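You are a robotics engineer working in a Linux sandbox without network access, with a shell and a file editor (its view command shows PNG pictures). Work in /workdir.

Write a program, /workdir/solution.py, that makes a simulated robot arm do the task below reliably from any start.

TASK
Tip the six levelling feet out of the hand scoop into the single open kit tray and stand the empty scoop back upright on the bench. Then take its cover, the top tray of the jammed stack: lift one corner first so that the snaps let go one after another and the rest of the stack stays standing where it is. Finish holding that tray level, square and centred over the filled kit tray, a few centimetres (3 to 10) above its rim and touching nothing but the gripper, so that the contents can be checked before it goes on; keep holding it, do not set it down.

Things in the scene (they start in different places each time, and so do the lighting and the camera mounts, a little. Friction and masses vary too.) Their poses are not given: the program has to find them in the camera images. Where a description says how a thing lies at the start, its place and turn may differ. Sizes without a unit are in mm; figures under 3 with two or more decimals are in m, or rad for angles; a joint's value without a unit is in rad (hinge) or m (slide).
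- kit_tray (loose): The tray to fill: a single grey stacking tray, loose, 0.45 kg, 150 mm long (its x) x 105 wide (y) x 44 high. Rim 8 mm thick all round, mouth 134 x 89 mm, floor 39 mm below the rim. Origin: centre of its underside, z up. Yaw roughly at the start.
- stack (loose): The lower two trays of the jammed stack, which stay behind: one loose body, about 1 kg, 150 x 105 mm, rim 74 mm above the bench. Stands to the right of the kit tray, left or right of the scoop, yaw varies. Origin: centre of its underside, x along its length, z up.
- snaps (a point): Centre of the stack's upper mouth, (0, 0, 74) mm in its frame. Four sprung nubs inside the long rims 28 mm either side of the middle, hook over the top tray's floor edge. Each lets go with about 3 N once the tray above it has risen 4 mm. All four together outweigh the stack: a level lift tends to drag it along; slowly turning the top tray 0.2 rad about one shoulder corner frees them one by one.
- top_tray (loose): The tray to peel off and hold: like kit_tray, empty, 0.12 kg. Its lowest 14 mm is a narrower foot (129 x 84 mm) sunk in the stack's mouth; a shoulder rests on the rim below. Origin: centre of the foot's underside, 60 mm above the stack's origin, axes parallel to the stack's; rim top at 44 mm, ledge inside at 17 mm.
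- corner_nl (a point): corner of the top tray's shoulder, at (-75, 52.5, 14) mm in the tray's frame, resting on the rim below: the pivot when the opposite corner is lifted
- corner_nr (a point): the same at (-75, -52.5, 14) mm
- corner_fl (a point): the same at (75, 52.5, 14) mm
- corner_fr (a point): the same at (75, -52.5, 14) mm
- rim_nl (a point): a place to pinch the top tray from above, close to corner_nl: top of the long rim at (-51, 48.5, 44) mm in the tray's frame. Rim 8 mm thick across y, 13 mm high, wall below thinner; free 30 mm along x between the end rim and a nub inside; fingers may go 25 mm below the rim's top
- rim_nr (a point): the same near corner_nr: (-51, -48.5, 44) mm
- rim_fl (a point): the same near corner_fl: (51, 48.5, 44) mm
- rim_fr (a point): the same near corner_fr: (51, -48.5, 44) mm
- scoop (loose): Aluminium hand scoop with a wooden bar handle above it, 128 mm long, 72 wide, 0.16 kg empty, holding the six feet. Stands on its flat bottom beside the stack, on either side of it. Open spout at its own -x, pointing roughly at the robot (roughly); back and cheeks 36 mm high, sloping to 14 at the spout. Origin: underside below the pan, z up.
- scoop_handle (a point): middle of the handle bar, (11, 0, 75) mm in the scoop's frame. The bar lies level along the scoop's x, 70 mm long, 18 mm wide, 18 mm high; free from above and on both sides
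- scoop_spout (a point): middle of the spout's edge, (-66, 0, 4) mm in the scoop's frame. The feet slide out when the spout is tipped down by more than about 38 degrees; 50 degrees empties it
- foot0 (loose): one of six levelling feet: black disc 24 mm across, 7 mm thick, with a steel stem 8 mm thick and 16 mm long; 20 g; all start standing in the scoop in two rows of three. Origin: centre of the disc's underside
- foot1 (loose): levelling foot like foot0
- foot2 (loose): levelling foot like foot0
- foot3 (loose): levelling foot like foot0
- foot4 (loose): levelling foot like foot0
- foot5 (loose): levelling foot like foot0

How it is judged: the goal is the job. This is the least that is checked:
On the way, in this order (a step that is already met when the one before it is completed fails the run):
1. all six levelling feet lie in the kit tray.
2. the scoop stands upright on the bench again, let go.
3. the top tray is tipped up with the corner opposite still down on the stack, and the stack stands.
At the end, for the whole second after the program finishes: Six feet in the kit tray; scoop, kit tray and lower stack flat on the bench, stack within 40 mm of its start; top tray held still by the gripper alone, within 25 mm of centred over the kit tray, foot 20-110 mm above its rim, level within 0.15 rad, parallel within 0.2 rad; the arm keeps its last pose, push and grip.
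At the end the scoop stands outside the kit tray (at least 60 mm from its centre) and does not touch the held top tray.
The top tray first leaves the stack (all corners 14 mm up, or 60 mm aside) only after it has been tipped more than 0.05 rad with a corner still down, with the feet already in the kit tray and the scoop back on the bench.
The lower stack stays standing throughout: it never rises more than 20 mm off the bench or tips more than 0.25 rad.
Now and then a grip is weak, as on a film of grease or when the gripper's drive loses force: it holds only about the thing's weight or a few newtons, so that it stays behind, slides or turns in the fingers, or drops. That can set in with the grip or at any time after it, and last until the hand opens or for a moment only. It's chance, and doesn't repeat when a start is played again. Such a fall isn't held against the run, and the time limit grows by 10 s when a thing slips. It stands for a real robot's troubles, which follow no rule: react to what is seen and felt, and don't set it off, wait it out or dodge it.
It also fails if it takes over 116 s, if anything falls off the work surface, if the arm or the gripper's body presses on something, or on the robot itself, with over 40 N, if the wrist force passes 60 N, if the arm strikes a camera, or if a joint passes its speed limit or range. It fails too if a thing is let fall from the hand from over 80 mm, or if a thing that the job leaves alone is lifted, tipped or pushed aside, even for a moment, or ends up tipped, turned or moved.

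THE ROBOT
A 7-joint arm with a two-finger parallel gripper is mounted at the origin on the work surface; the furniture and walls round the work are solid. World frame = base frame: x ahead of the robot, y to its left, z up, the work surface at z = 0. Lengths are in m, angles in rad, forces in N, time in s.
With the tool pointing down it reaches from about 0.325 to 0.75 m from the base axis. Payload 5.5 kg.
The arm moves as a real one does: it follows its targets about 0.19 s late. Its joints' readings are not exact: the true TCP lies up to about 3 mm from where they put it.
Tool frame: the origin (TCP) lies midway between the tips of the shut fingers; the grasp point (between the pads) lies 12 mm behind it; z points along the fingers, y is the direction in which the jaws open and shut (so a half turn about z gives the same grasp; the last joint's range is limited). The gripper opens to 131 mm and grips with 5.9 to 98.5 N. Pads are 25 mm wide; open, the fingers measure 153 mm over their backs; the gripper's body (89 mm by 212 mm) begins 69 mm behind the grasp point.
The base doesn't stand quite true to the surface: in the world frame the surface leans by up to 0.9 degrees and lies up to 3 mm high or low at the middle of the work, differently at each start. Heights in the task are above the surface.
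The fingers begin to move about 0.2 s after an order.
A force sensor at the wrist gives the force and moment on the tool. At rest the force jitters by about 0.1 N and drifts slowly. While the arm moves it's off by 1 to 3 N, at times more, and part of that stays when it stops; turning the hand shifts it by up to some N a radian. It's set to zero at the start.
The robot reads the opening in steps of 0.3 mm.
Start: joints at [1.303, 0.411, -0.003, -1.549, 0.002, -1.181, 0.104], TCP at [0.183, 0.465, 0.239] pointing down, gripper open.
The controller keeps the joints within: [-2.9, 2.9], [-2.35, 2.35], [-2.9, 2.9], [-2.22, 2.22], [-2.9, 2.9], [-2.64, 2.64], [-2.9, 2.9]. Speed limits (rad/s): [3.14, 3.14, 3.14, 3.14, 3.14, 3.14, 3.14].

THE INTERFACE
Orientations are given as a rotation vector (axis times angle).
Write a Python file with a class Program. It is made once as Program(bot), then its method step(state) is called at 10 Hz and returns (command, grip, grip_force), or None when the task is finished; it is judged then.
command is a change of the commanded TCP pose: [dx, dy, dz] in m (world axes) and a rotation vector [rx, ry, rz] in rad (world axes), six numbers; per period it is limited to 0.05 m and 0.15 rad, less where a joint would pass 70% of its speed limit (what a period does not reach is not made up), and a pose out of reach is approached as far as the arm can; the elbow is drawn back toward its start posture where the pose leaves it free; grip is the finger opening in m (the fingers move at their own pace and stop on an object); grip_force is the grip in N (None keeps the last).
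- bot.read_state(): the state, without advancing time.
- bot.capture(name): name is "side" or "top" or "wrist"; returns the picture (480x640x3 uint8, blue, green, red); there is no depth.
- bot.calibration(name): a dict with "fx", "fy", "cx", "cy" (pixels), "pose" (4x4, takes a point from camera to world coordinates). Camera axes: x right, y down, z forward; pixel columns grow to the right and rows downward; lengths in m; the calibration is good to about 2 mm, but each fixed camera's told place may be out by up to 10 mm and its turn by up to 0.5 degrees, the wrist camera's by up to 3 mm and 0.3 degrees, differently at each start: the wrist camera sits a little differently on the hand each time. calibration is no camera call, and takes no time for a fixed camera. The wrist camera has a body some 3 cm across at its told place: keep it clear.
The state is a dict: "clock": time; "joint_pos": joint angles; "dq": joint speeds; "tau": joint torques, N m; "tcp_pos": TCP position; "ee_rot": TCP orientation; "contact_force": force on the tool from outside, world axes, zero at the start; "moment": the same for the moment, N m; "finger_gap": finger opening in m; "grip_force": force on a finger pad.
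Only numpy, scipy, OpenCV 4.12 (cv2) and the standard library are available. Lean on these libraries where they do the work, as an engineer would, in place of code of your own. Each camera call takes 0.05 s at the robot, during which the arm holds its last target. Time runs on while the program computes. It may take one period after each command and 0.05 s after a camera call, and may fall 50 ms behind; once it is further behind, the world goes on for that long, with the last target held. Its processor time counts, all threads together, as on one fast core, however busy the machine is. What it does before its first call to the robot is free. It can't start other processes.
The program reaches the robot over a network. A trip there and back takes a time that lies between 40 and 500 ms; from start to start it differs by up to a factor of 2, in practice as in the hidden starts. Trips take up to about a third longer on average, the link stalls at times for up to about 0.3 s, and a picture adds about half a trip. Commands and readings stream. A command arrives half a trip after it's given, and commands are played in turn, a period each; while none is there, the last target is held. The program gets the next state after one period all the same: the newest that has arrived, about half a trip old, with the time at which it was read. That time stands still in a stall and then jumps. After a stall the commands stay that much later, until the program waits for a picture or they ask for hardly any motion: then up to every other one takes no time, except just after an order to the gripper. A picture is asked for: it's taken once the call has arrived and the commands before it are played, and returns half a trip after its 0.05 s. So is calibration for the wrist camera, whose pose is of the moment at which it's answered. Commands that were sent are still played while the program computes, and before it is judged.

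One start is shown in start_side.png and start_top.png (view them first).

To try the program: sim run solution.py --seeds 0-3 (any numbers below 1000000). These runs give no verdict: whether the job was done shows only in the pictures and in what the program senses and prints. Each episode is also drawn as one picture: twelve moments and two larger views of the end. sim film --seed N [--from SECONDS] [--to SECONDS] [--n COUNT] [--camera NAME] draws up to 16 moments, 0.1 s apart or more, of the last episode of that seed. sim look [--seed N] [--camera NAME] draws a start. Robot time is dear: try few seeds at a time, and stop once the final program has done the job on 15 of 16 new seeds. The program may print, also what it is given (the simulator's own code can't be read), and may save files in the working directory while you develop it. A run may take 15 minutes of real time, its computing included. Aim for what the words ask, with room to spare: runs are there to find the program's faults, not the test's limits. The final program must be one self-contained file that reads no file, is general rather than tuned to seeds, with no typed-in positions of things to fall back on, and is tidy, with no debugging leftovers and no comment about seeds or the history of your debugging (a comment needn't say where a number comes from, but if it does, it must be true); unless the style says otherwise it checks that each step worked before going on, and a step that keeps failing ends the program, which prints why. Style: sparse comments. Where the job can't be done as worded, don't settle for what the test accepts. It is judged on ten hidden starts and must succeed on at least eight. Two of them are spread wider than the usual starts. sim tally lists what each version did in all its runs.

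View /workdir/start_side.png

View /workdir/start_top.png

```bash
cd /workdir; ls -la; sim --help; sim run --help; sim look --help; sim film --help; nproc; python3 -V
```

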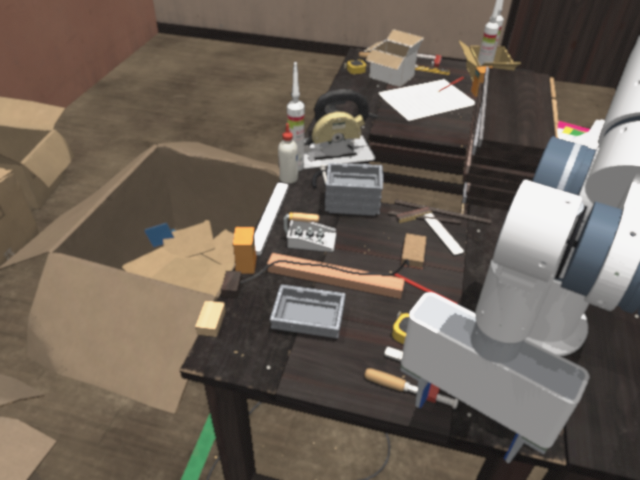

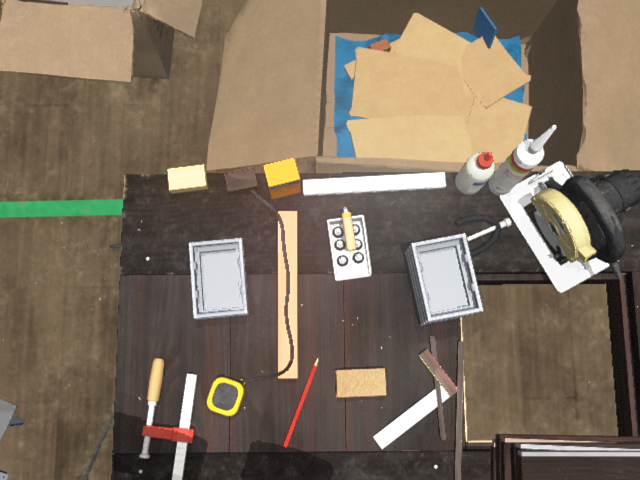

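```text
total 796
drwxr-xr-x  3 agent agent   4096 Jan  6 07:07 .
drwxr-xr-x 23 root  root    4096 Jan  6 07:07 ..
drwxr-xr-x  2 agent agent   4096 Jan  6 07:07 pics
-rw-r--r--  1 agent agent 338455 Jan  1  1970 start_side.png
-rw-r--r--  1 agent agent 459923 Jan  1  1970 start_top.png
usage: sim [-h] {run,look,film,tally} ...

positional arguments:
  {run,look,film,tally}

options:
  -h, --help            show this help message and exit
usage: sim run [-h] [--seeds SEEDS] [--film] program

positional arguments:
  program

options:
  -h, --help     show this help message and exit
  --seeds SEEDS
  --film
usage: sim look [-h] [--seed SEED] [--camera CAMERA]

options:
  -h, --help       show this help message and exit
  --seed SEED
  --camera CAMERA
usage: sim film [-h] [--seed SEED] [--from START] [--to STOP] [--n N]
                [--camera CAMERA]

options:
  -h, --help       show this help message and exit
  --seed SEED
  --from START
  --to STOP
  --n N
  --camera CAMERA
4
Python 3.13.15
```

```bash
cd /workdir; for s in 0 1 2 3 4 5; do sim look --seed $s --camera top; done; sim look --seed 0 --camera wrist; sim look --seed 1; ls pics; sim tally
```

```text
picture: /workdir/pics/look_1.png
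picture: /workdir/pics/look_2.png
picture: /workdir/pics/look_3.png
picture: /workdir/pics/look_4.png
picture: /workdir/pics/look_5.png
picture: /workdir/pics/look_6.png
picture: /workdir/pics/look_7.png
picture: /workdir/pics/look_8.png
look_1.png
look_2.png
look_3.png
look_4.png
look_5.png
look_6.png
look_7.png
look_8.png
no runs yet
```

```bash
cd /workdir; python3 -c "
import cv2,numpy as np
I=[cv2.imread(f'pics/look_{i}.png') for i in range(1,9)]
print([i.shape for i in I])
cv2.imwrite('m.png',np.vstack([np.hstack(I[0:3]),np.hstack(I[3:6])]))
"
```

View /workdir/m.png

View /workdir/pics/look_7.png

View /workdir/pics/look_8.png

```text
[(480, 640, 3), (480, 640, 3), (480, 640, 3), (480, 640, 3), (480, 640, 3), (480, 640, 3), (480, 640, 3), (480, 640, 3)]
```

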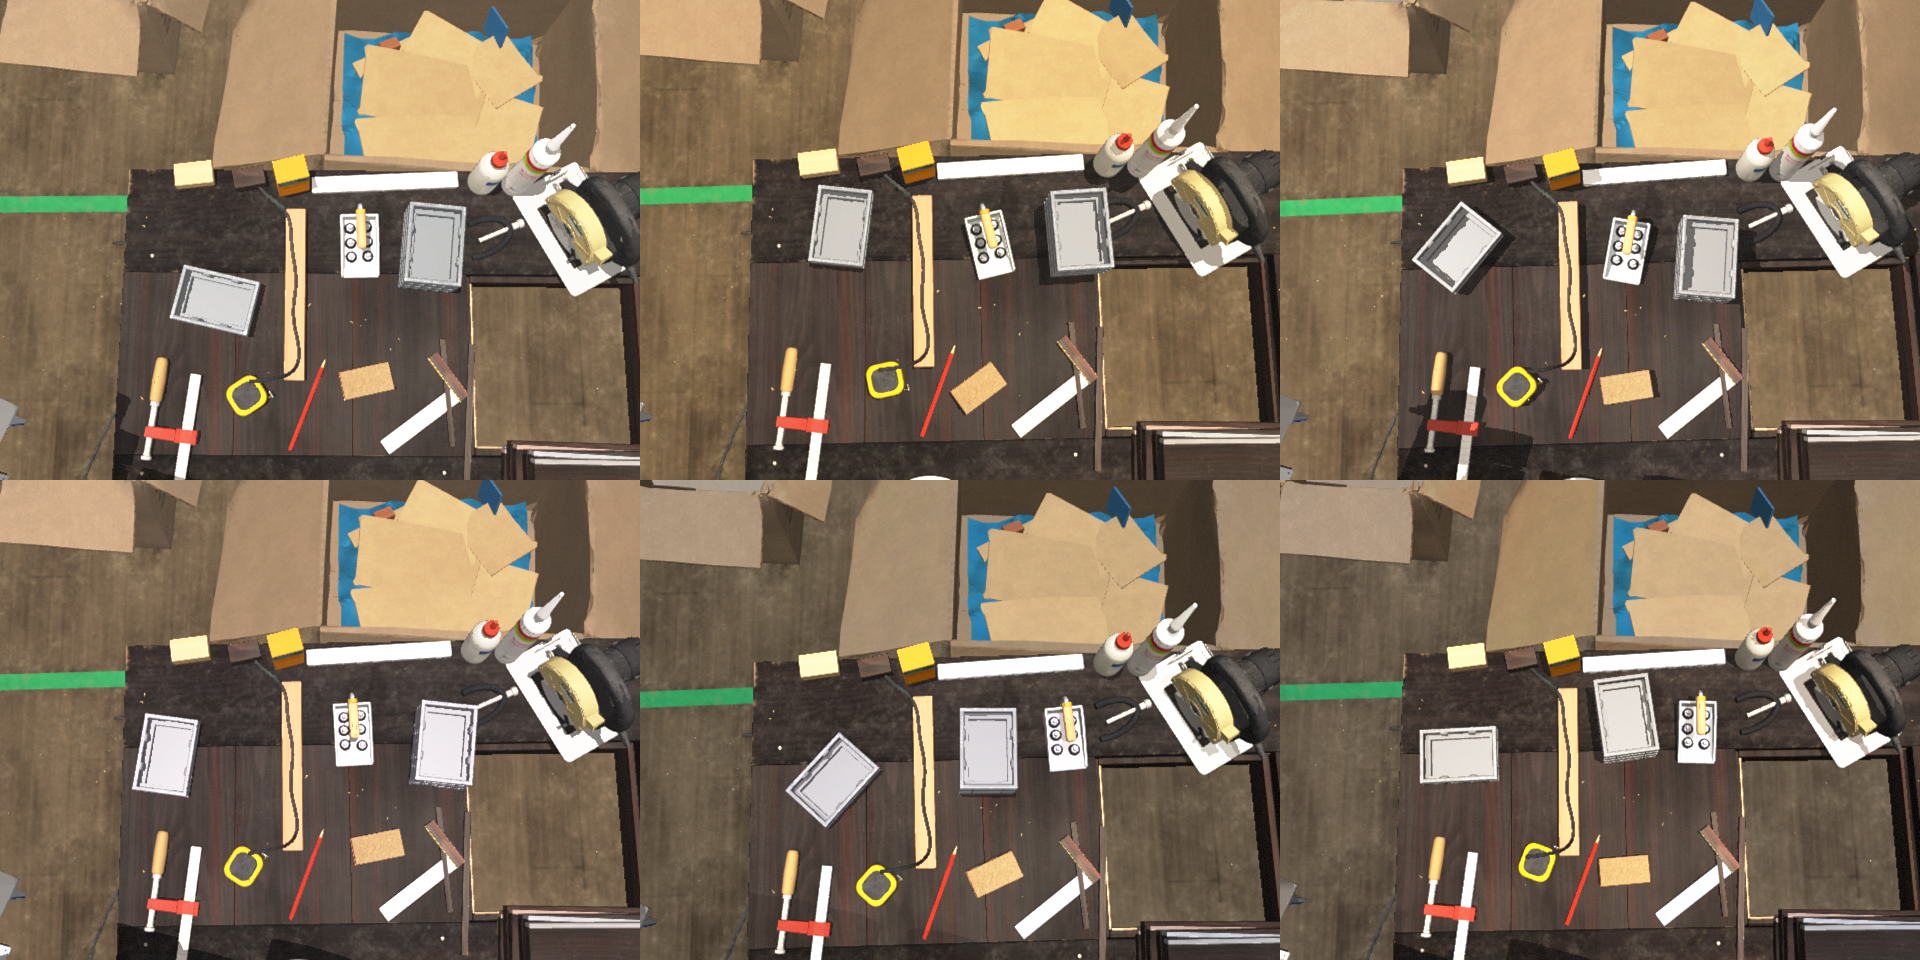

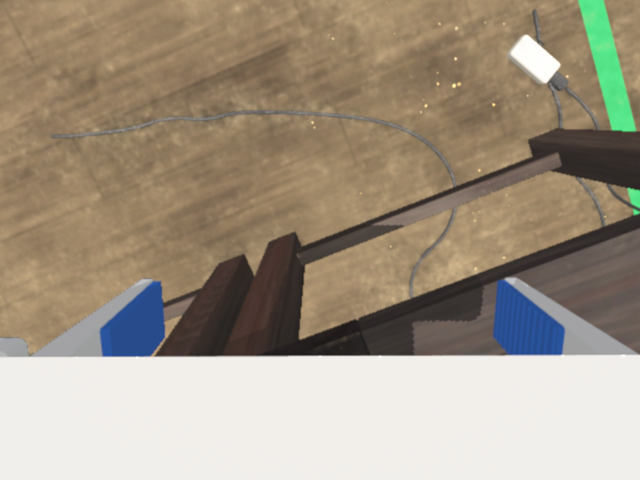

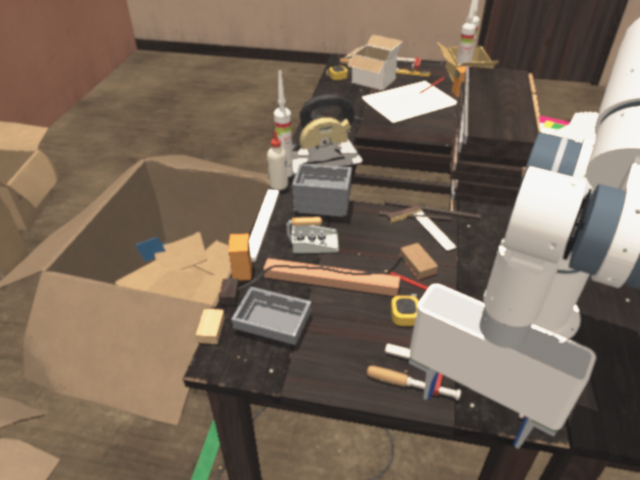

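```bash
cd /workdir; mkdir -p d; cat > probe.py <<'E'
import numpy as np, cv2, pickle, time
np.set_printoptions(precision=4,suppress=True)
class Program:
    def __init__(s,bot):
        s.bot=bot; st=bot.read_state(); print(st)
        D={}
        for n in ['top','side','wrist']:
            c=bot.calibration(n); print(n,c); D[n]=(bot.capture(n),c); print(bot.read_state()['clock'])
        D['st']=st
        pickle.dump(D,open(f'd/p0_{int(time.time()*1000)}.pkl','wb'))
        s.k=0
    def step(s,st):
        s.k+=1
        print(s.k,st['clock'],st['tcp_pos'],st['finger_gap'])
        if s.k>20: return None
        return ([0,0,0.01 if s.k<6 else 0,0,0,0],0.05,20)
E
sim run probe.py --seeds 0
```

```text
seed 0: ran (4.63 s)
  peaks (forces smoothed over 0.04 s; joint_speed as a share of its limit): {'wrist_N': 1.04, 'joint_speed': 0.08}
  printed:
    {'clock': 0.0, 'joint_pos': array([ 1.3026,  0.4184, -0.002 , -1.5559,  0.0028, -1.181 ,  0.1039]), 'dq': array([-0.0057, -0.0007, -0.0044, -0.0001,  0.0004,  0.0053,  0.0008]), 'tau': array([ -0.1968, -57.995 ,  -5.1371,  21.6908,  -1.8738,  -0.1033,
             0.0131]), 'tcp_pos': array([0.1812, 0.4614, 0.2327]), 'ee_rot': array([ 2.5903,  1.7642, -0.0182]), 'contact_force': array([0., 0., 0.]), 'moment': array([-0.0017, -0.0011, -0.0025]), 'grip_force': 0.0, 'finger_gap': 0.131238}
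    top {'fx': 709.8053774626883, 'fy': 709.8053774626883, 'cx': 313.58863438053385, 'cy': 251.73748487846194, 'pose': array([[-0.0003, -0.9841,  0.1774,  0.3154],
           [-1.    ,  0.0014,  0.0062, -0.039 ],
           [-0.0063, -0.1774, -0.9841,  1.3863],
           [ 0.    ,  0.    ,  0.    ,  1.    ]])}
    0.2333
    side {'fx': 546.0336299018941, 'fy': 546.0336299018941, 'cx': 315.9037641597135, 'cy': 236.0632353537513, 'pose': array([[-0.9759, -0.1354,  0.1713,  0.2982],
           [-0.2181,  0.6379, -0.7386,  0.9233],
           [-0.0092, -0.7581, -0.652 ,  0.9525],
           [ 0.    ,  0.    ,  0.    ,  1.    ]])}
    0.5583
    wrist {'fx': 483.2507951233456, 'fy': 483.2507951233456, 'cx': 320.686225393908, 'cy': 241.70981084859838, 'pose': array([[ 0.9309, -0.3545, -0.088 ,  0.2038],
           [-0.3652, -0.9048, -0.219 ,  0.5262],
           [-0.002 ,  0.236 , -0.9717,  0.4142],
           [ 0.    ,  0.    ,  0.    ,  1.    ]])}
    1.1
    1 1.1 [0.1814 0.4615 0.2329] 0.131238
    2 1.175 [0.1814 0.4615 0.2329] 0.131238
    3 1.2917 [0.1814 0.4615 0.2329] 0.131238
    4 1.3667 [0.1814 0.4614 0.2329] 0.131238
    5 1.4667 [0.1811 0.4608 0.2362] 0.131238
    6 1.5667 [0.1818 0.463  0.2468] 0.11665600000000001
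    7 1.7 [0.1831 0.4642 0.2619] 0.086541
    8 1.7917 [0.1832 0.465  0.271 ] 0.064985
    9 1.8833 [0.1832 0.4648 0.2781] 0.052305000000000004
    10 2.0 [0.1836 0.4654 0.2854] 0.050086
    11 2.1 [0.1835 0.4651 0.2872] 0.050086
    12 2.1667 [0.1834 0.4649 0.2876] 0.050086
    13 2.275 [0.1834 0.4649 0.2879] 0.050086
    14 2.3833 [0.1834 0.465  0.2882] 0.050086
    15 2.4833 [0.1834 0.465  0.2883] 0.050086
    16 2.5583 [0.1835 0.465  0.2884] 0.050086
    17 2.6917 [0.1835 0.4651 0.2885] 0.050086
    18 2.7917 [0.1835 0.4651 0.2885] 0.050086
    19 2.85 [0.1835 0.4651 0.2885] 0.050086
    20 3.0 [0.1835 0.4651 0.2885] 0.050086
    21 3.0667 [0.1835 0.4652 0.2885] 0.050086
seed 0 drawn, picture: /workdir/pics/film_1_0.png
1 run
```

```bash
cd /workdir; cat > probe.py <<'E'
import numpy as np, cv2, pickle, time
from scipy.spatial.transform import Rotation as Rot
np.set_printoptions(precision=4,suppress=True,linewidth=200)
def down(yaw,tilt=0): return Rot.from_euler('z',yaw)*Rot.from_euler('y',tilt)*Rot.from_euler('x',np.pi)
class Program:
    def __init__(s,bot):
        s.bot=bot; s.st=bot.read_state(); s.log=[]; s.pics=[]
        s.p=s.st['tcp_pos'].copy(); s.R=Rot.from_rotvec(s.st['ee_rot']); s.g=0.13
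        s.gen=s.run()
    def step(s,st):
        s.st=st; s.log.append((st,s.p.copy(),s.R.as_rotvec()))
        c=next(s.gen,None)
        if c is None:
            pickle.dump((s.log,s.pics),open('d/probe1.pkl','wb')); return None
        return c,s.g,20
    def move(s,p,R,T):
        p=np.array(p); p0=s.p.copy(); R0=s.R; w=(R*R0.inv()).as_rotvec(); n=int(T*10)
        for i in range(1,n+1):
            u=i/n; u=u*u*(3-2*u)
            pn=p0+(p-p0)*u; Rn=Rot.from_rotvec(w*u)*R0
            c=np.r_[pn-s.p,(Rn*s.R.inv()).as_rotvec()]; s.p=pn; s.R=Rn
            yield c
        for i in range(10): yield np.zeros(6)
        print(s.st['clock'],s.st['tcp_pos']-s.p,(Rot.from_rotvec(s.st['ee_rot'])*s.R.inv()).as_rotvec(),s.st['joint_pos'],s.st['contact_force'],s.st['moment'])
    def snap(s,n='wrist'):
        im=s.bot.capture(n); c=s.bot.calibration(n); s.pics.append((n,im,c,s.bot.read_state()))
        cv2.imwrite(f'd/w{len(s.pics)}.png',im)
    def run(s):
        s.snap('top'); c=s.pics[0][2]
        def bp(u,v,z):
            d=c['pose'][:3,:3]@[(u-c['cx'])/c['fx'],(v-c['cy'])/c['fy'],1]; o=c['pose'][:3,3]
            return o+d*(z-o[2])/d[2]
        K=bp(216,299,.044); S=bp(360,245,.02); T=bp(435,245,.104); print(K,S,T)
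        yield from s.move(K+[-.03,0,.10],down(0),2); s.snap(); s.snap('top')
        yield from s.move(K+[0,-.03,.10],down(1.57),2); s.snap()
        yield from s.move(K+[0,0,.15],down(1.57,0.6),2); s.snap()
        yield from s.move(K+[0,0,.15],down(0,-0.7),2); s.snap()
        yield from s.move(S+[-.03,0,.16],down(0),2); s.snap(); s.snap('top')
        yield from s.move(S+[0,0,.09],down(0),1); s.snap()
        yield from s.move(S+[0,-.03,.16],down(1.57),2); s.snap()
        s.g=0
        yield from s.move(T+[-.03,0,.10],down(0),2); s.snap()
        s.g=0.04
        yield from s.move(T+[-.051,0.048,.03],down(0),1); s.snap(); s.snap('side')
        yield from s.move(T+[-.03,0,.15],down(-1.0,-.3),2); s.snap()
E
sim run probe.py --seeds 0; python3 -c "
import cv2,numpy as np
I=[cv2.imread(f'd/w{i}.png') for i in range(2,14)]
cv2.imwrite('m.png',np.vstack([np.hstack(I[i:i+3]) for i in range(0,12,3)]))
"
```

View /workdir/m.png

```text
seed 0: ran (36.83 s)
  peaks (forces smoothed over 0.04 s; joint_speed as a share of its limit): {'wrist_N': 1.4, 'joint_speed': 0.5}
  printed:
    [0.4663 0.1549 0.044 ] [ 0.5749 -0.1213  0.02  ] [ 0.5588 -0.2539  0.104 ]
    3.2417 [0.0025 0.0039 0.0054] [-0.0006 -0.0136 -0.0009] [ 0.6343  0.5268 -0.2405 -1.7106  0.1444 -0.9096  0.3387] [ 4.4307 -4.1109  0.5142] [-0.1697 -0.1563 -0.0546]
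    7.1083 [0.0024 0.0038 0.0059] [ 0.0138 -0.0007 -0.0002] [ 0.3008  0.4515  0.09   -1.7632 -0.0335 -0.923  -1.1679] [-2.0148  0.3727  0.4395] [-0.0242  0.0649 -0.002 ]
    10.6667 [0.0031 0.0031 0.0065] [ 0.0117 -0.0028 -0.0001] [ 0.7661  0.7269 -0.0326 -1.4179 -0.4075 -1.4279 -0.6836] [-1.3751 -1.1235 -2.0126] [ 0.7088  0.0148 -0.0212]
    14.2333 [0.0019 0.0027 0.0057] [ 0.0005 -0.0144 -0.0015] [ 1.4666  0.7033 -0.8615 -2.1877  0.2578  0.0572  0.616 ] [ 3.407  -3.9789  4.1942] [-0.079   0.6381 -0.1114]
    17.8 [0.0036 0.0036 0.005 ] [-0.0004 -0.0137 -0.0003] [-0.0887  0.5945 -0.0483 -1.4215  0.0316 -1.1128 -0.142 ] [ 4.7035 -3.7979  0.8278] [-0.1699 -0.188  -0.0488]
    20.7167 [0.0034 0.0035 0.0056] [-0.0004 -0.0148 -0.0009] [-0.128   0.7063  0.0257 -1.4258 -0.0185 -0.995  -0.0977] [ 4.3788 -4.2443  0.3763] [-0.1722 -0.1574 -0.0535]
    24.0583 [0.003  0.0032 0.0083] [ 0.0119 -0.0045 -0.0006] [-0.3591  0.578   0.3058 -1.4056 -0.1654 -1.181  -1.6071] [-1.8584  0.3705  0.0561] [-0.0255  0.0573  0.0037]
    27.925 [0.0017 0.0038 0.0056] [ 0.0006 -0.0119 -0.0015] [-0.3308  0.6275 -0.0408 -1.2848  0.0307 -1.2189 -0.3726] [ 4.2997 -4.2406  0.6434] [-0.1663 -0.1457 -0.0527]
    30.7333 [0.0023 0.0045 0.0056] [ 0.0002 -0.0136 -0.0007] [-0.2698  0.6118 -0.0207 -1.5328  0.0191 -0.9841 -0.2963] [ 4.2454 -3.9836  0.7396] [-0.1631 -0.1516 -0.0563]
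    34.7333 [0.0038 0.0035 0.0073] [-0.013  -0.0108 -0.0003] [-0.005   0.4974 -0.3008 -1.5173 -0.0883 -0.9114  0.7922] [ 2.914  -8.9035  2.3877] [ 0.0018  0.0898 -0.1187]
seed 0 drawn, picture: /workdir/pics/film_2_0.png
1 run
```

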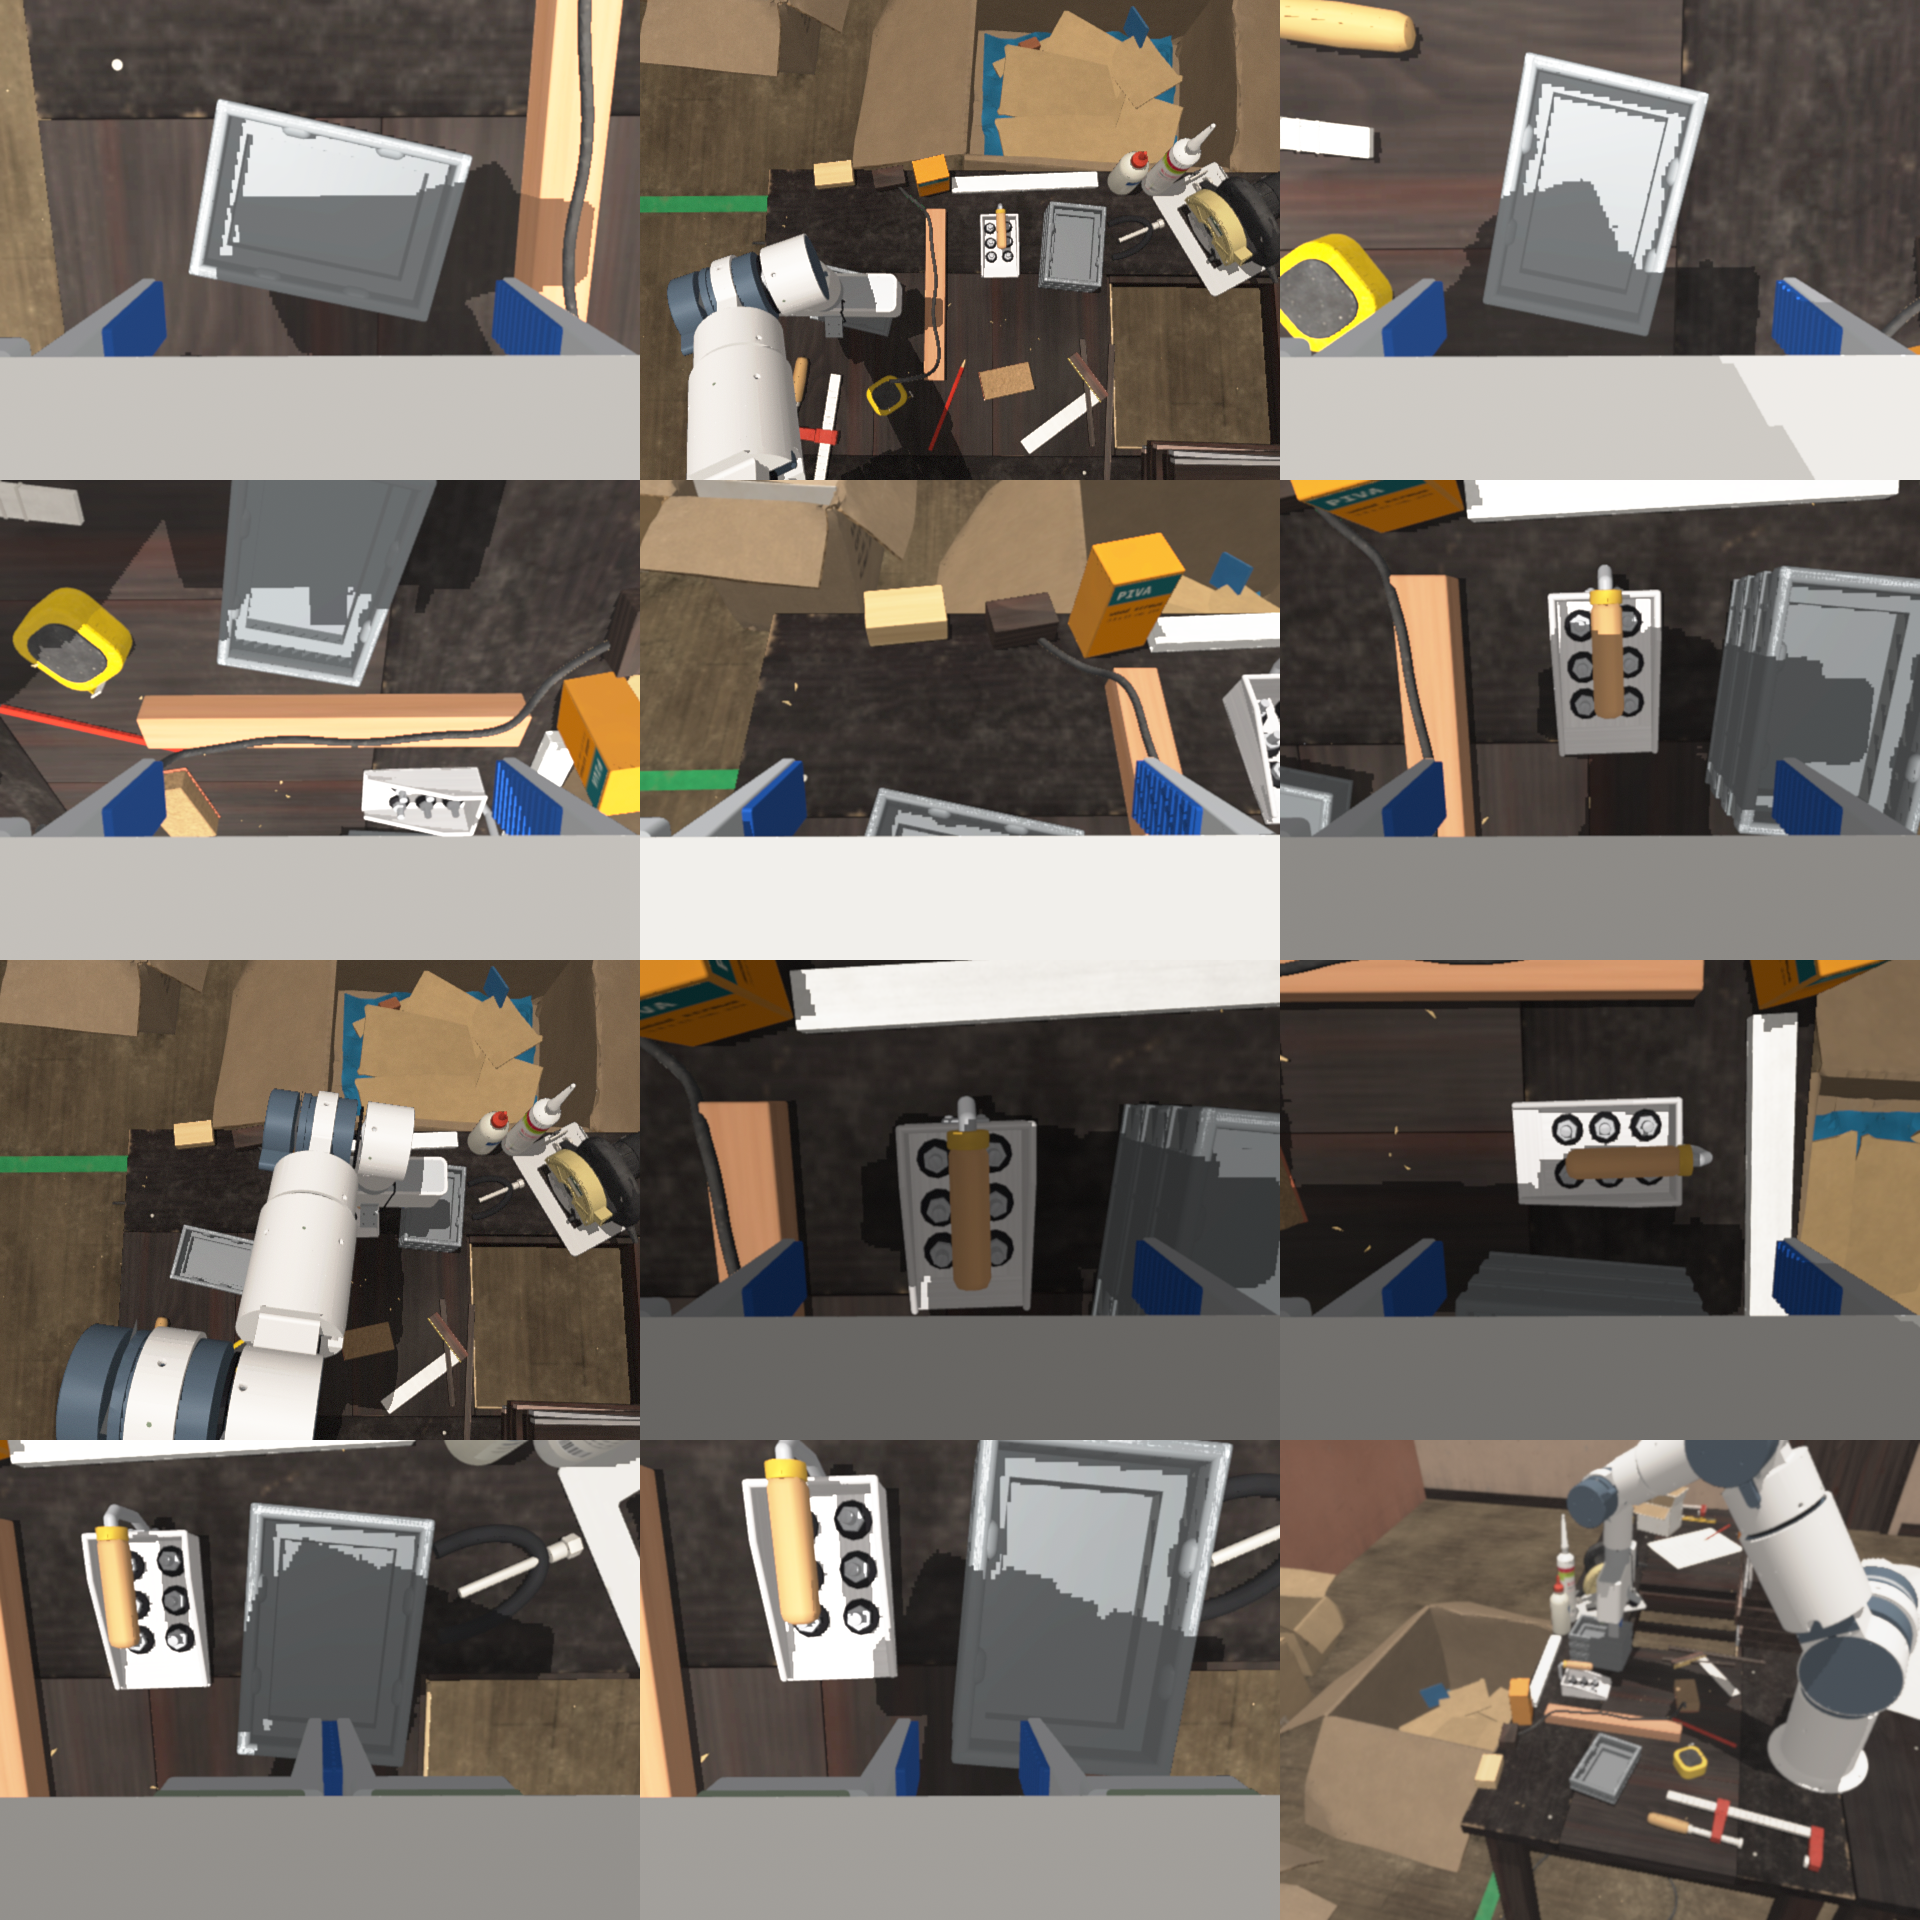

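```bash
cd /workdir; python3 -c "
import cv2,numpy as np
def c(i,x,y,w,h,s,g=1): 
    a=cv2.imread(f'd/w{i}.png')[y:y+h,x:x+w]; a=(255*(a/255.)**g).astype('uint8'); return cv2.resize(a,None,fx=s,fy=s,interpolation=cv2.INTER_CUBIC)
cv2.imwrite('m.png',np.vstack([np.hstack([c(9,200,110,250,250,3,.6),c(10,210,80,250,250,3,.7)]),np.hstack([c(12,70,0,250,250,3),c(5,350,200,250,250,3)])]))
cv2.imwrite('m2.png',np.vstack([np.hstack([c(12,270,0,350,350,2,.7),c(2,150,30,350,350,2,.7)]),np.hstack([c(1,320,170,175,175,4),c(13,230,160,175,175,4)])]))
"
```

View /workdir/m.png

View /workdir/m2.png

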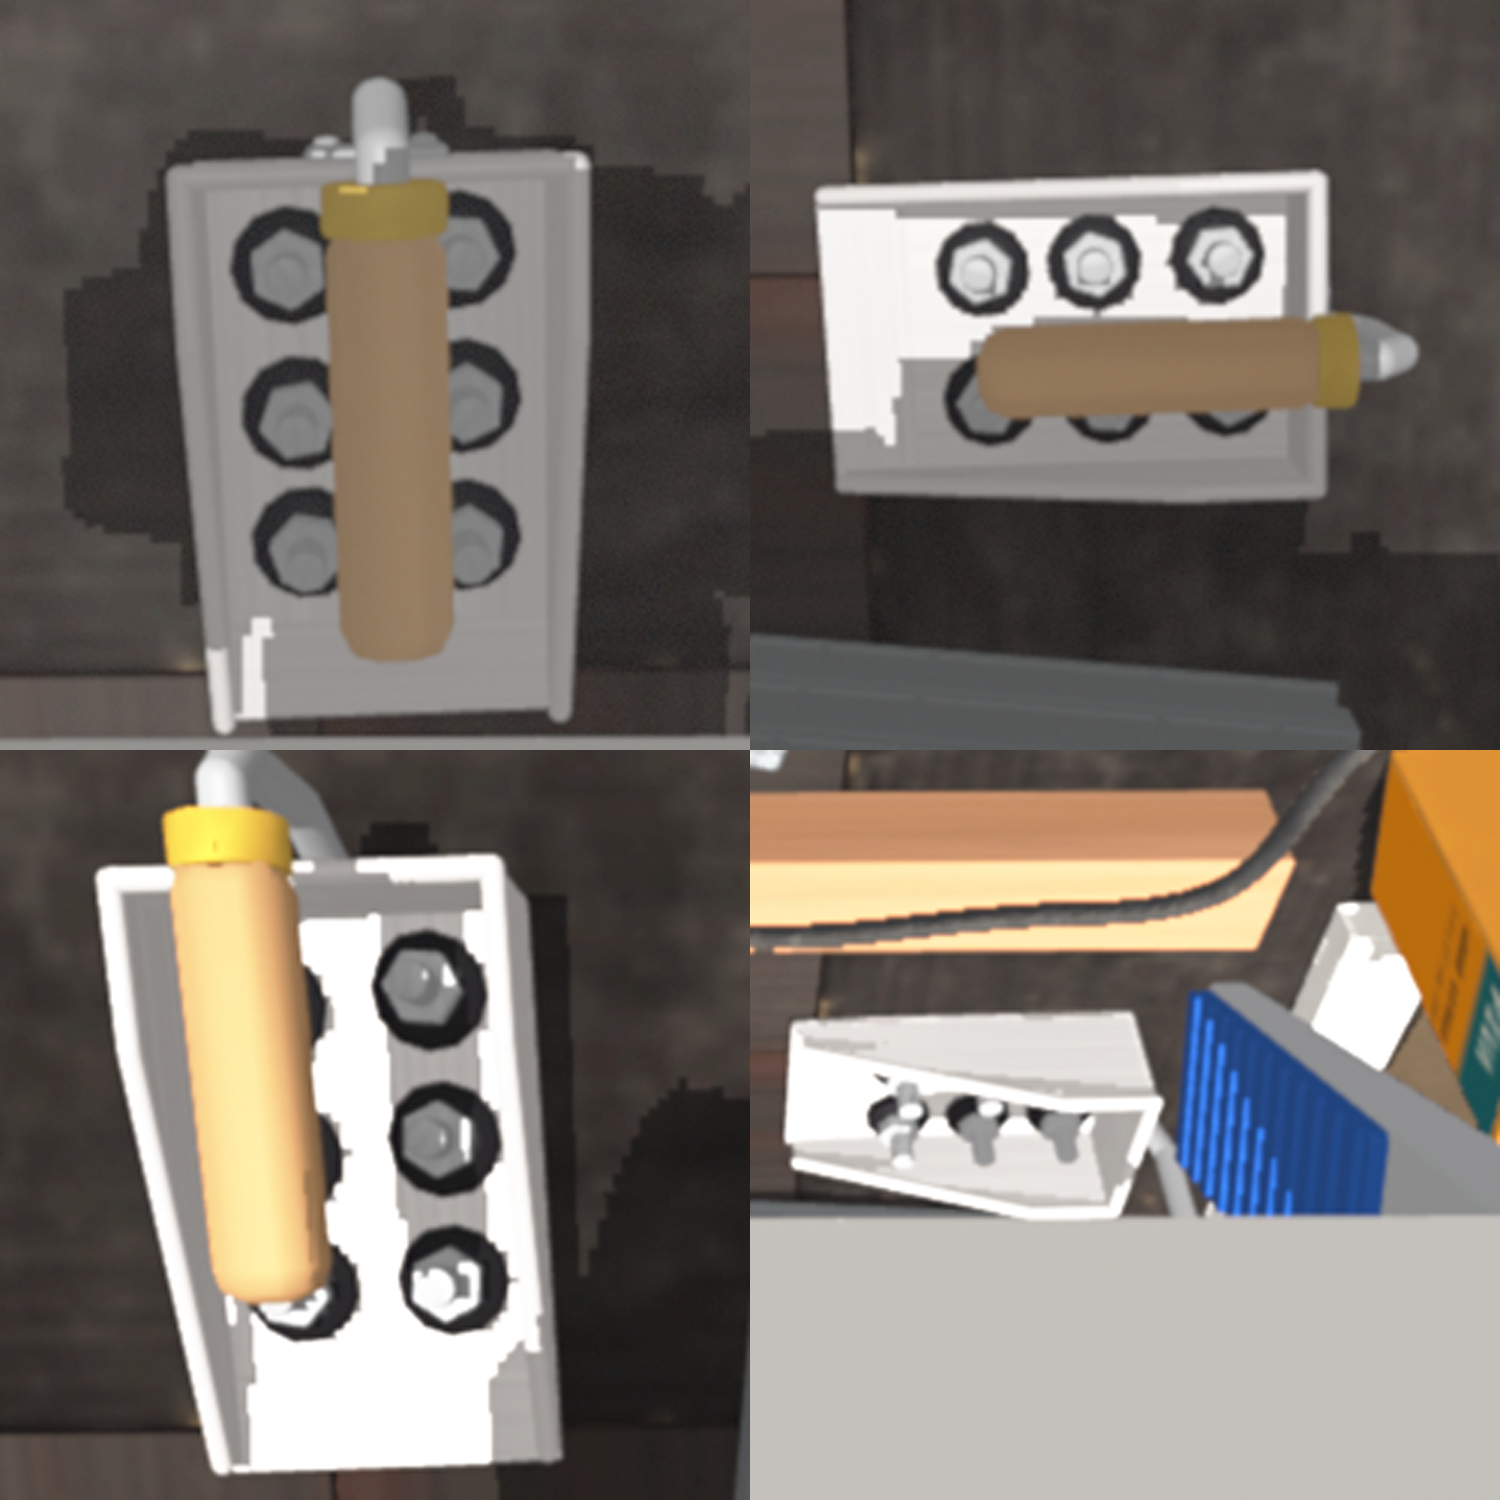

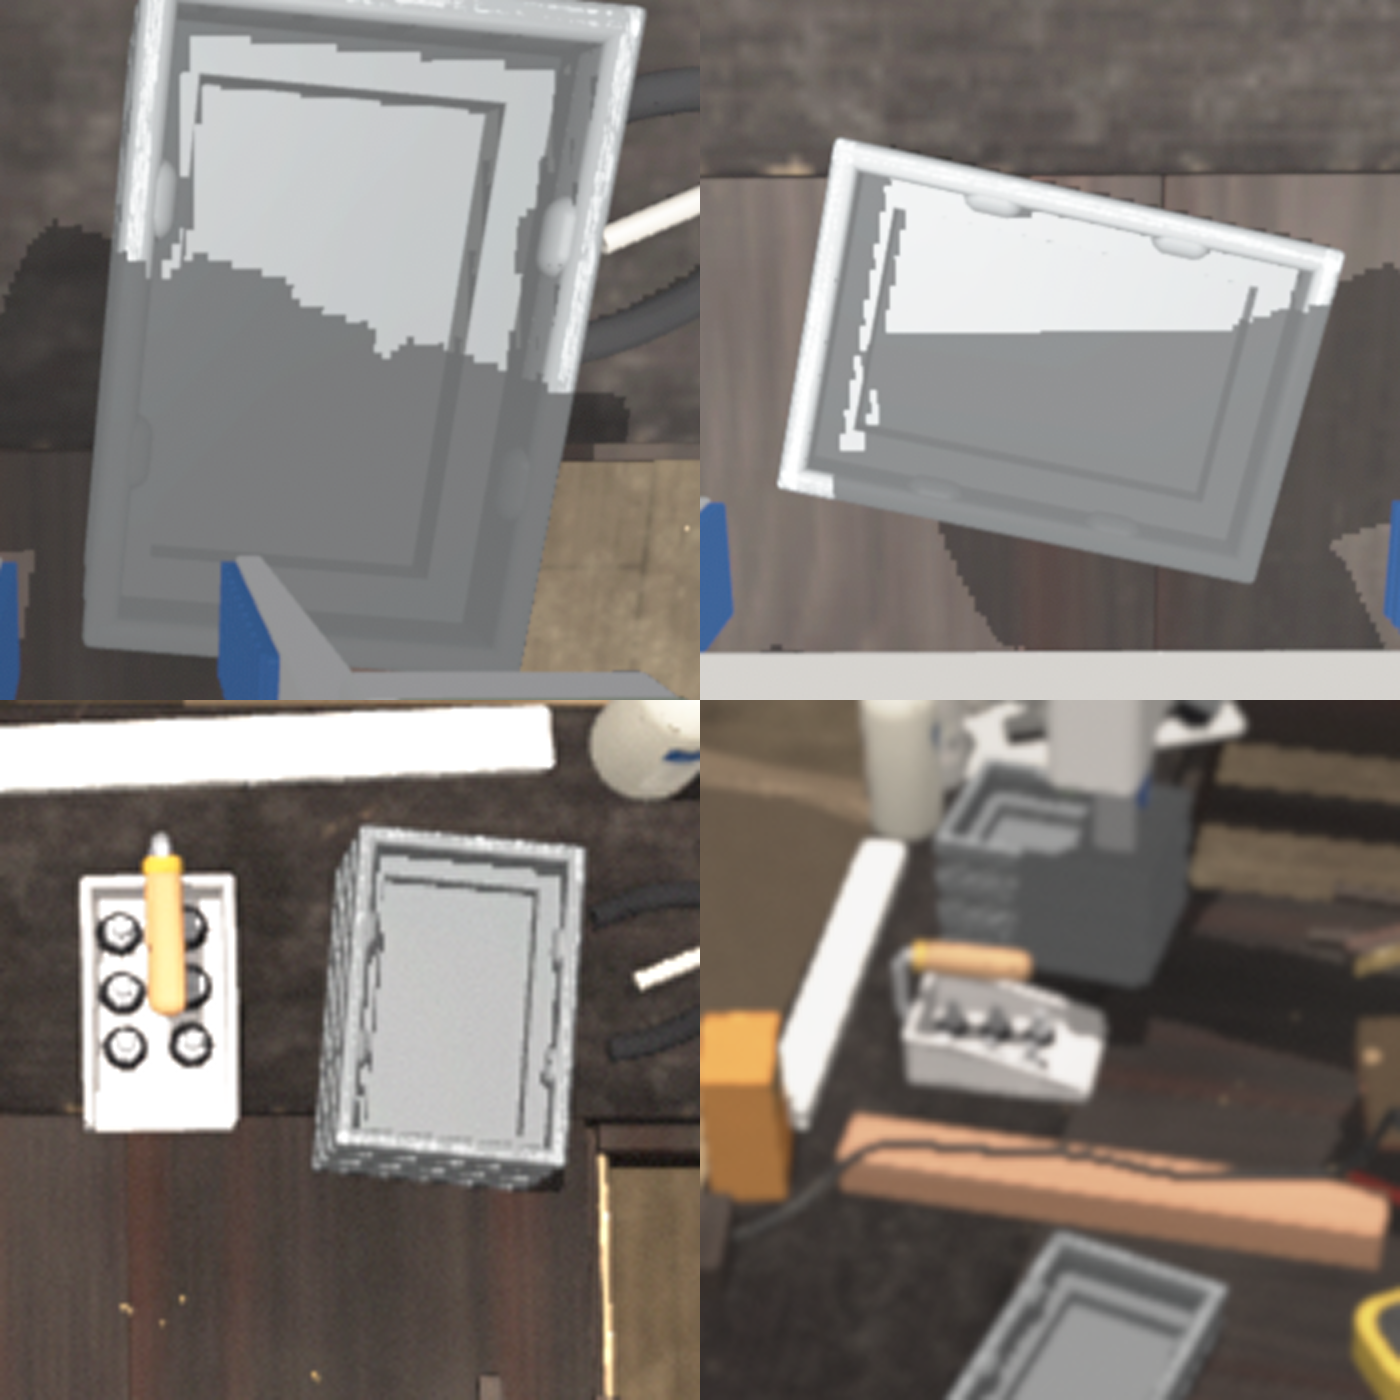

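```bash
cd /workdir; cat > fk.py <<'E'
import numpy as np,pickle,itertools
from scipy.spatial.transform import Rotation as Rot
from scipy.optimize import least_squares
np.set_printoptions(precision=4,suppress=True,linewidth=200)
log,pics=pickle.load(open('d/probe1.pkl','rb'))
Q=np.array([l[0]['joint_pos'] for l in log]);P=np.array([l[0]['tcp_pos'] for l in log]);R=Rot.from_rotvec([l[0]['ee_rot'] for l in log])
best=[]
for sg in itertools.product([1,-1],repeat=7):
    r=Rot.identity(len(Q)); Rs=[r]
    for i,a in enumerate('zyzyzyz'):
        r=r*Rot.from_euler(a,sg[i]*Q[:,i]); Rs.append(r)
    d=r.inv()*R; m=d.mean(); best.append(((d*m.inv()).magnitude().mean(),sg,m.as_rotvec(),Rs))
best.sort(key=lambda b:b[0])
for b in best[:3]: print(b[:3])
Rs=best[0][3]
cols=[(0,2),(2,0),(2,1),(2,2),(3,0),(3,1),(4,0),(4,2),(5,0),(5,1),(6,0),(6,2),(7,0),(7,1),(1,0),(1,1)]
A=np.stack([Rs[i].as_matrix()[:,:,k].ravel() for i,k in cols],1)
x,*_=np.linalg.lstsq(A,P.ravel(),rcond=None);print(list(zip(cols,x.round(4))),np.abs(A@x-P.ravel()).max())
for n,im,c,st in pics:
    if n=='wrist':
        T=np.eye(4);T[:3,:3]=Rot.from_rotvec(st['ee_rot']).as_matrix();T[:3,3]=st['tcp_pos']
        H=np.linalg.inv(T)@c['pose'];print(H[:3,3],Rot.from_matrix(H[:3,:3]).as_rotvec())
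for l in log[0:45]: print(l[0]['clock'],l[0]['tcp_pos']-l[1],l[0]['contact_force'],l[0]['moment'])
E
python3 fk.py
```

```text
(np.float64(3.928131593826695e-16), (1, 1, 1, -1, 1, -1, 1), array([0.    , 0.    , 3.1416]))
(np.float64(0.23044721513553243), (1, 1, 1, -1, -1, -1, 1), array([-0.1251,  0.0566, -3.1246]))
(np.float64(0.3143708624721531), (1, -1, 1, 1, 1, 1, 1), array([-0.1135, -0.0376,  3.1393]))
[((0, 2), np.float64(0.3554)), ((2, 0), np.float64(-0.0)), ((2, 1), np.float64(0.0597)), ((2, 2), np.float64(0.4363)), ((3, 0), np.float64(-0.0)), ((3, 1), np.float64(-0.0977)), ((4, 0), np.float64(0.0)), ((4, 2), np.float64(0.3494)), ((5, 0), np.float64(-0.0)), ((5, 1), np.float64(-0.0742)), ((6, 0), np.float64(0.0)), ((6, 2), np.float64(0.3842)), ((7, 0), np.float64(-0.0)), ((7, 1), np.float64(0.0)), ((1, 0), np.float64(-0.0)), ((1, 1), np.float64(0.0597))] 9.992007221626409e-16
[ 0.066  -0.0028 -0.1822] [-0.1752 -0.1777  1.5622]
[ 0.066  -0.0028 -0.1822] [-0.1752 -0.1777  1.5622]
[ 0.066  -0.0028 -0.1822] [-0.1752 -0.1777  1.5622]
[ 0.066  -0.0028 -0.1822] [-0.1752 -0.1777  1.5622]
[ 0.066  -0.0028 -0.1822] [-0.1752 -0.1777  1.5622]
[ 0.066  -0.0028 -0.1822] [-0.1752 -0.1777  1.5622]
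[ 0.066  -0.0028 -0.1822] [-0.1752 -0.1777  1.5622]
[ 0.066  -0.0028 -0.1822] [-0.1752 -0.1777  1.5622]
[ 0.066  -0.0028 -0.1822] [-0.1752 -0.1777  1.5622]
[ 0.066  -0.0028 -0.1822] [-0.1752 -0.1777  1.5622]
0.0 [0. 0. 0.] [0. 0. 0.] [-0.0017 -0.0011 -0.0025]
0.325 [-0.0017  0.0023  0.0008] [0.0469 0.0562 0.3459] [-0.0045 -0.0153  0.0037]
0.4333 [-0.007   0.0086  0.0026] [ 0.0351 -0.1065  0.2767] [-0.0035 -0.0169 -0.0015]
0.5417 [-0.0153  0.0187  0.0056] [ 0.1625 -0.0412  0.2928] [ 0.0041 -0.0261  0.0012]
0.65 [-0.0264  0.032   0.0094] [-0.3233  0.1     0.3573] [-0.0236  0.0113  0.0111]
0.7167 [-0.0377  0.0481  0.0144] [-1.287   1.0489  0.3409] [ 0.1308  0.0679 -0.0005]
0.825 [-0.0454  0.0594  0.0197] [-0.8475  0.0546  0.7126] [ 0.0295 -0.0015  0.0079]
0.95 [-0.0504  0.0666  0.0232] [ 0.0878 -1.0016 -0.1449] [-0.0167 -0.0332 -0.0072]
1.05 [-0.0578  0.0762  0.0264] [0.3022 0.6416 0.931 ] [0.0318 0.0084 0.0072]
1.1333 [-0.0656  0.0859  0.0293] [1.4999 1.0237 0.2886] [ 0.0165 -0.0231 -0.0108]
1.2167 [-0.0721  0.0941  0.0319] [ 2.3975  0.5635 -0.5542] [-0.0002 -0.0405 -0.0095]
1.3167 [-0.0747  0.0976  0.033 ] [-0.0365 -0.3009 -0.2372] [-0.0042 -0.0572 -0.0133]
1.45 [-0.0697  0.0924  0.0328] [ 1.9949 -2.1274  0.288 ] [-0.04   -0.0743 -0.0096]
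1.5167 [-0.075   0.0997  0.0363] [3.1726 0.5179 0.4311] [-0.0471 -0.077  -0.0183]
1.6333 [-0.0697  0.0938  0.0351] [ 3.1039 -1.2425  2.0168] [-0.0733 -0.099  -0.0189]
1.75 [-0.0631  0.0857  0.0327] [ 3.5421 -0.8995 -0.0156] [-0.1148 -0.1363 -0.0257]
1.8167 [-0.0647  0.0875  0.0332] [ 3.0167 -1.4448 -0.4499] [-0.0971 -0.1149 -0.032 ]
1.95 [-0.0534  0.0723  0.0285] [ 5.8743 -2.4788 -0.0279] [-0.1024 -0.1572 -0.0292]
2.0333 [-0.05    0.064   0.0254] [ 5.0369 -2.6903  0.3913] [-0.1795 -0.094  -0.0402]
2.1417 [-0.0391  0.0504  0.0214] [ 3.2886 -2.1986  0.8846] [-0.1574 -0.1644 -0.0374]
2.2417 [-0.0278  0.0365  0.0174] [ 4.8461 -4.4702  0.7404] [-0.168  -0.178  -0.0472]
2.3167 [-0.0195  0.0261  0.0144] [ 4.0998 -2.6458  1.9312] [-0.1849 -0.1799 -0.0558]
2.4333 [-0.0094  0.0129  0.0109] [ 4.7501 -3.9821 -0.6324] [-0.187  -0.1512 -0.0489]
2.5333 [-0.0027  0.0048  0.0093] [ 3.1045 -4.856   0.7865] [-0.235  -0.1913 -0.0519]
2.6 [-0.0004  0.0027  0.0082] [ 4.736  -5.3763  0.5618] [-0.2674 -0.2072 -0.0579]
2.7167 [0.0005 0.0045 0.0065] [ 4.2105 -3.265  -0.064 ] [-0.1379 -0.1235 -0.0479]
2.8333 [0.0019 0.0045 0.0058] [ 4.4368 -4.0171  0.4457] [-0.1693 -0.1425 -0.0519]
2.9 [0.0027 0.0047 0.0054] [ 4.7446 -4.3303  0.6234] [-0.1597 -0.1496 -0.0477]
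3.0417 [0.0029 0.0044 0.0044] [ 4.2343 -4.0056  0.3924] [-0.1587 -0.1405 -0.0556]
3.15 [0.0025 0.004  0.0049] [ 4.6526 -4.178  -0.0169] [-0.1678 -0.1493 -0.0529]
3.2417 [0.0025 0.0039 0.0054] [ 4.4307 -4.1109  0.5142] [-0.1697 -0.1563 -0.0546]
4.2167 [0.002  0.0039 0.0058] [ 4.6274 -3.982   0.6157] [-0.1656 -0.1491 -0.0475]
4.3083 [0.0014 0.0045 0.0058] [ 4.459  -4.093   0.1631] [-0.1669 -0.1429 -0.0548]
4.4083 [0.0004 0.0055 0.0058] [ 4.4674 -3.7968  0.5759] [-0.1637 -0.1482 -0.0533]
4.4833 [-0.0009  0.0067  0.0058] [ 4.2586 -3.8742  0.3044] [-0.1551 -0.1425 -0.065 ]
4.6167 [-0.002   0.008   0.0058] [ 4.1933 -4.2147  0.3257] [-0.1554 -0.1386 -0.0523]
4.7083 [-0.0032  0.0092  0.0058] [ 4.0528 -4.177   0.79  ] [-0.1453 -0.1455 -0.0547]
4.8167 [-0.0041  0.01    0.0058] [ 4.3013 -3.573   0.0923] [-0.1412 -0.1447 -0.0565]
4.9083 [-0.005   0.0109  0.0058] [ 4.9065 -3.3932  0.5439] [-0.1307 -0.1383 -0.0499]
5.0083 [-0.0057  0.0115  0.0058] [ 4.7011 -3.2967  0.4997] [-0.1103 -0.1321 -0.044 ]
5.1167 [-0.006   0.0117  0.0059] [ 2.8045 -2.2491  0.0931] [-0.1034 -0.1246 -0.0351]
5.2083 [-0.0064  0.0121  0.0059] [ 3.7408 -2.9121 -0.085 ] [-0.0933 -0.1139 -0.0268]
5.2917 [-0.0069  0.0125  0.0059] [ 3.6139 -2.2526  0.1408] [-0.076  -0.1043 -0.0252]
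5.3917 [-0.0066  0.0125  0.0059] [ 2.1491 -0.3633 -0.2827] [-0.0698 -0.1008 -0.0164]
5.5 [-0.0057  0.0122  0.0059] [ 1.2541 -1.4194  0.5476] [-0.0506 -0.0776 -0.0132]
```

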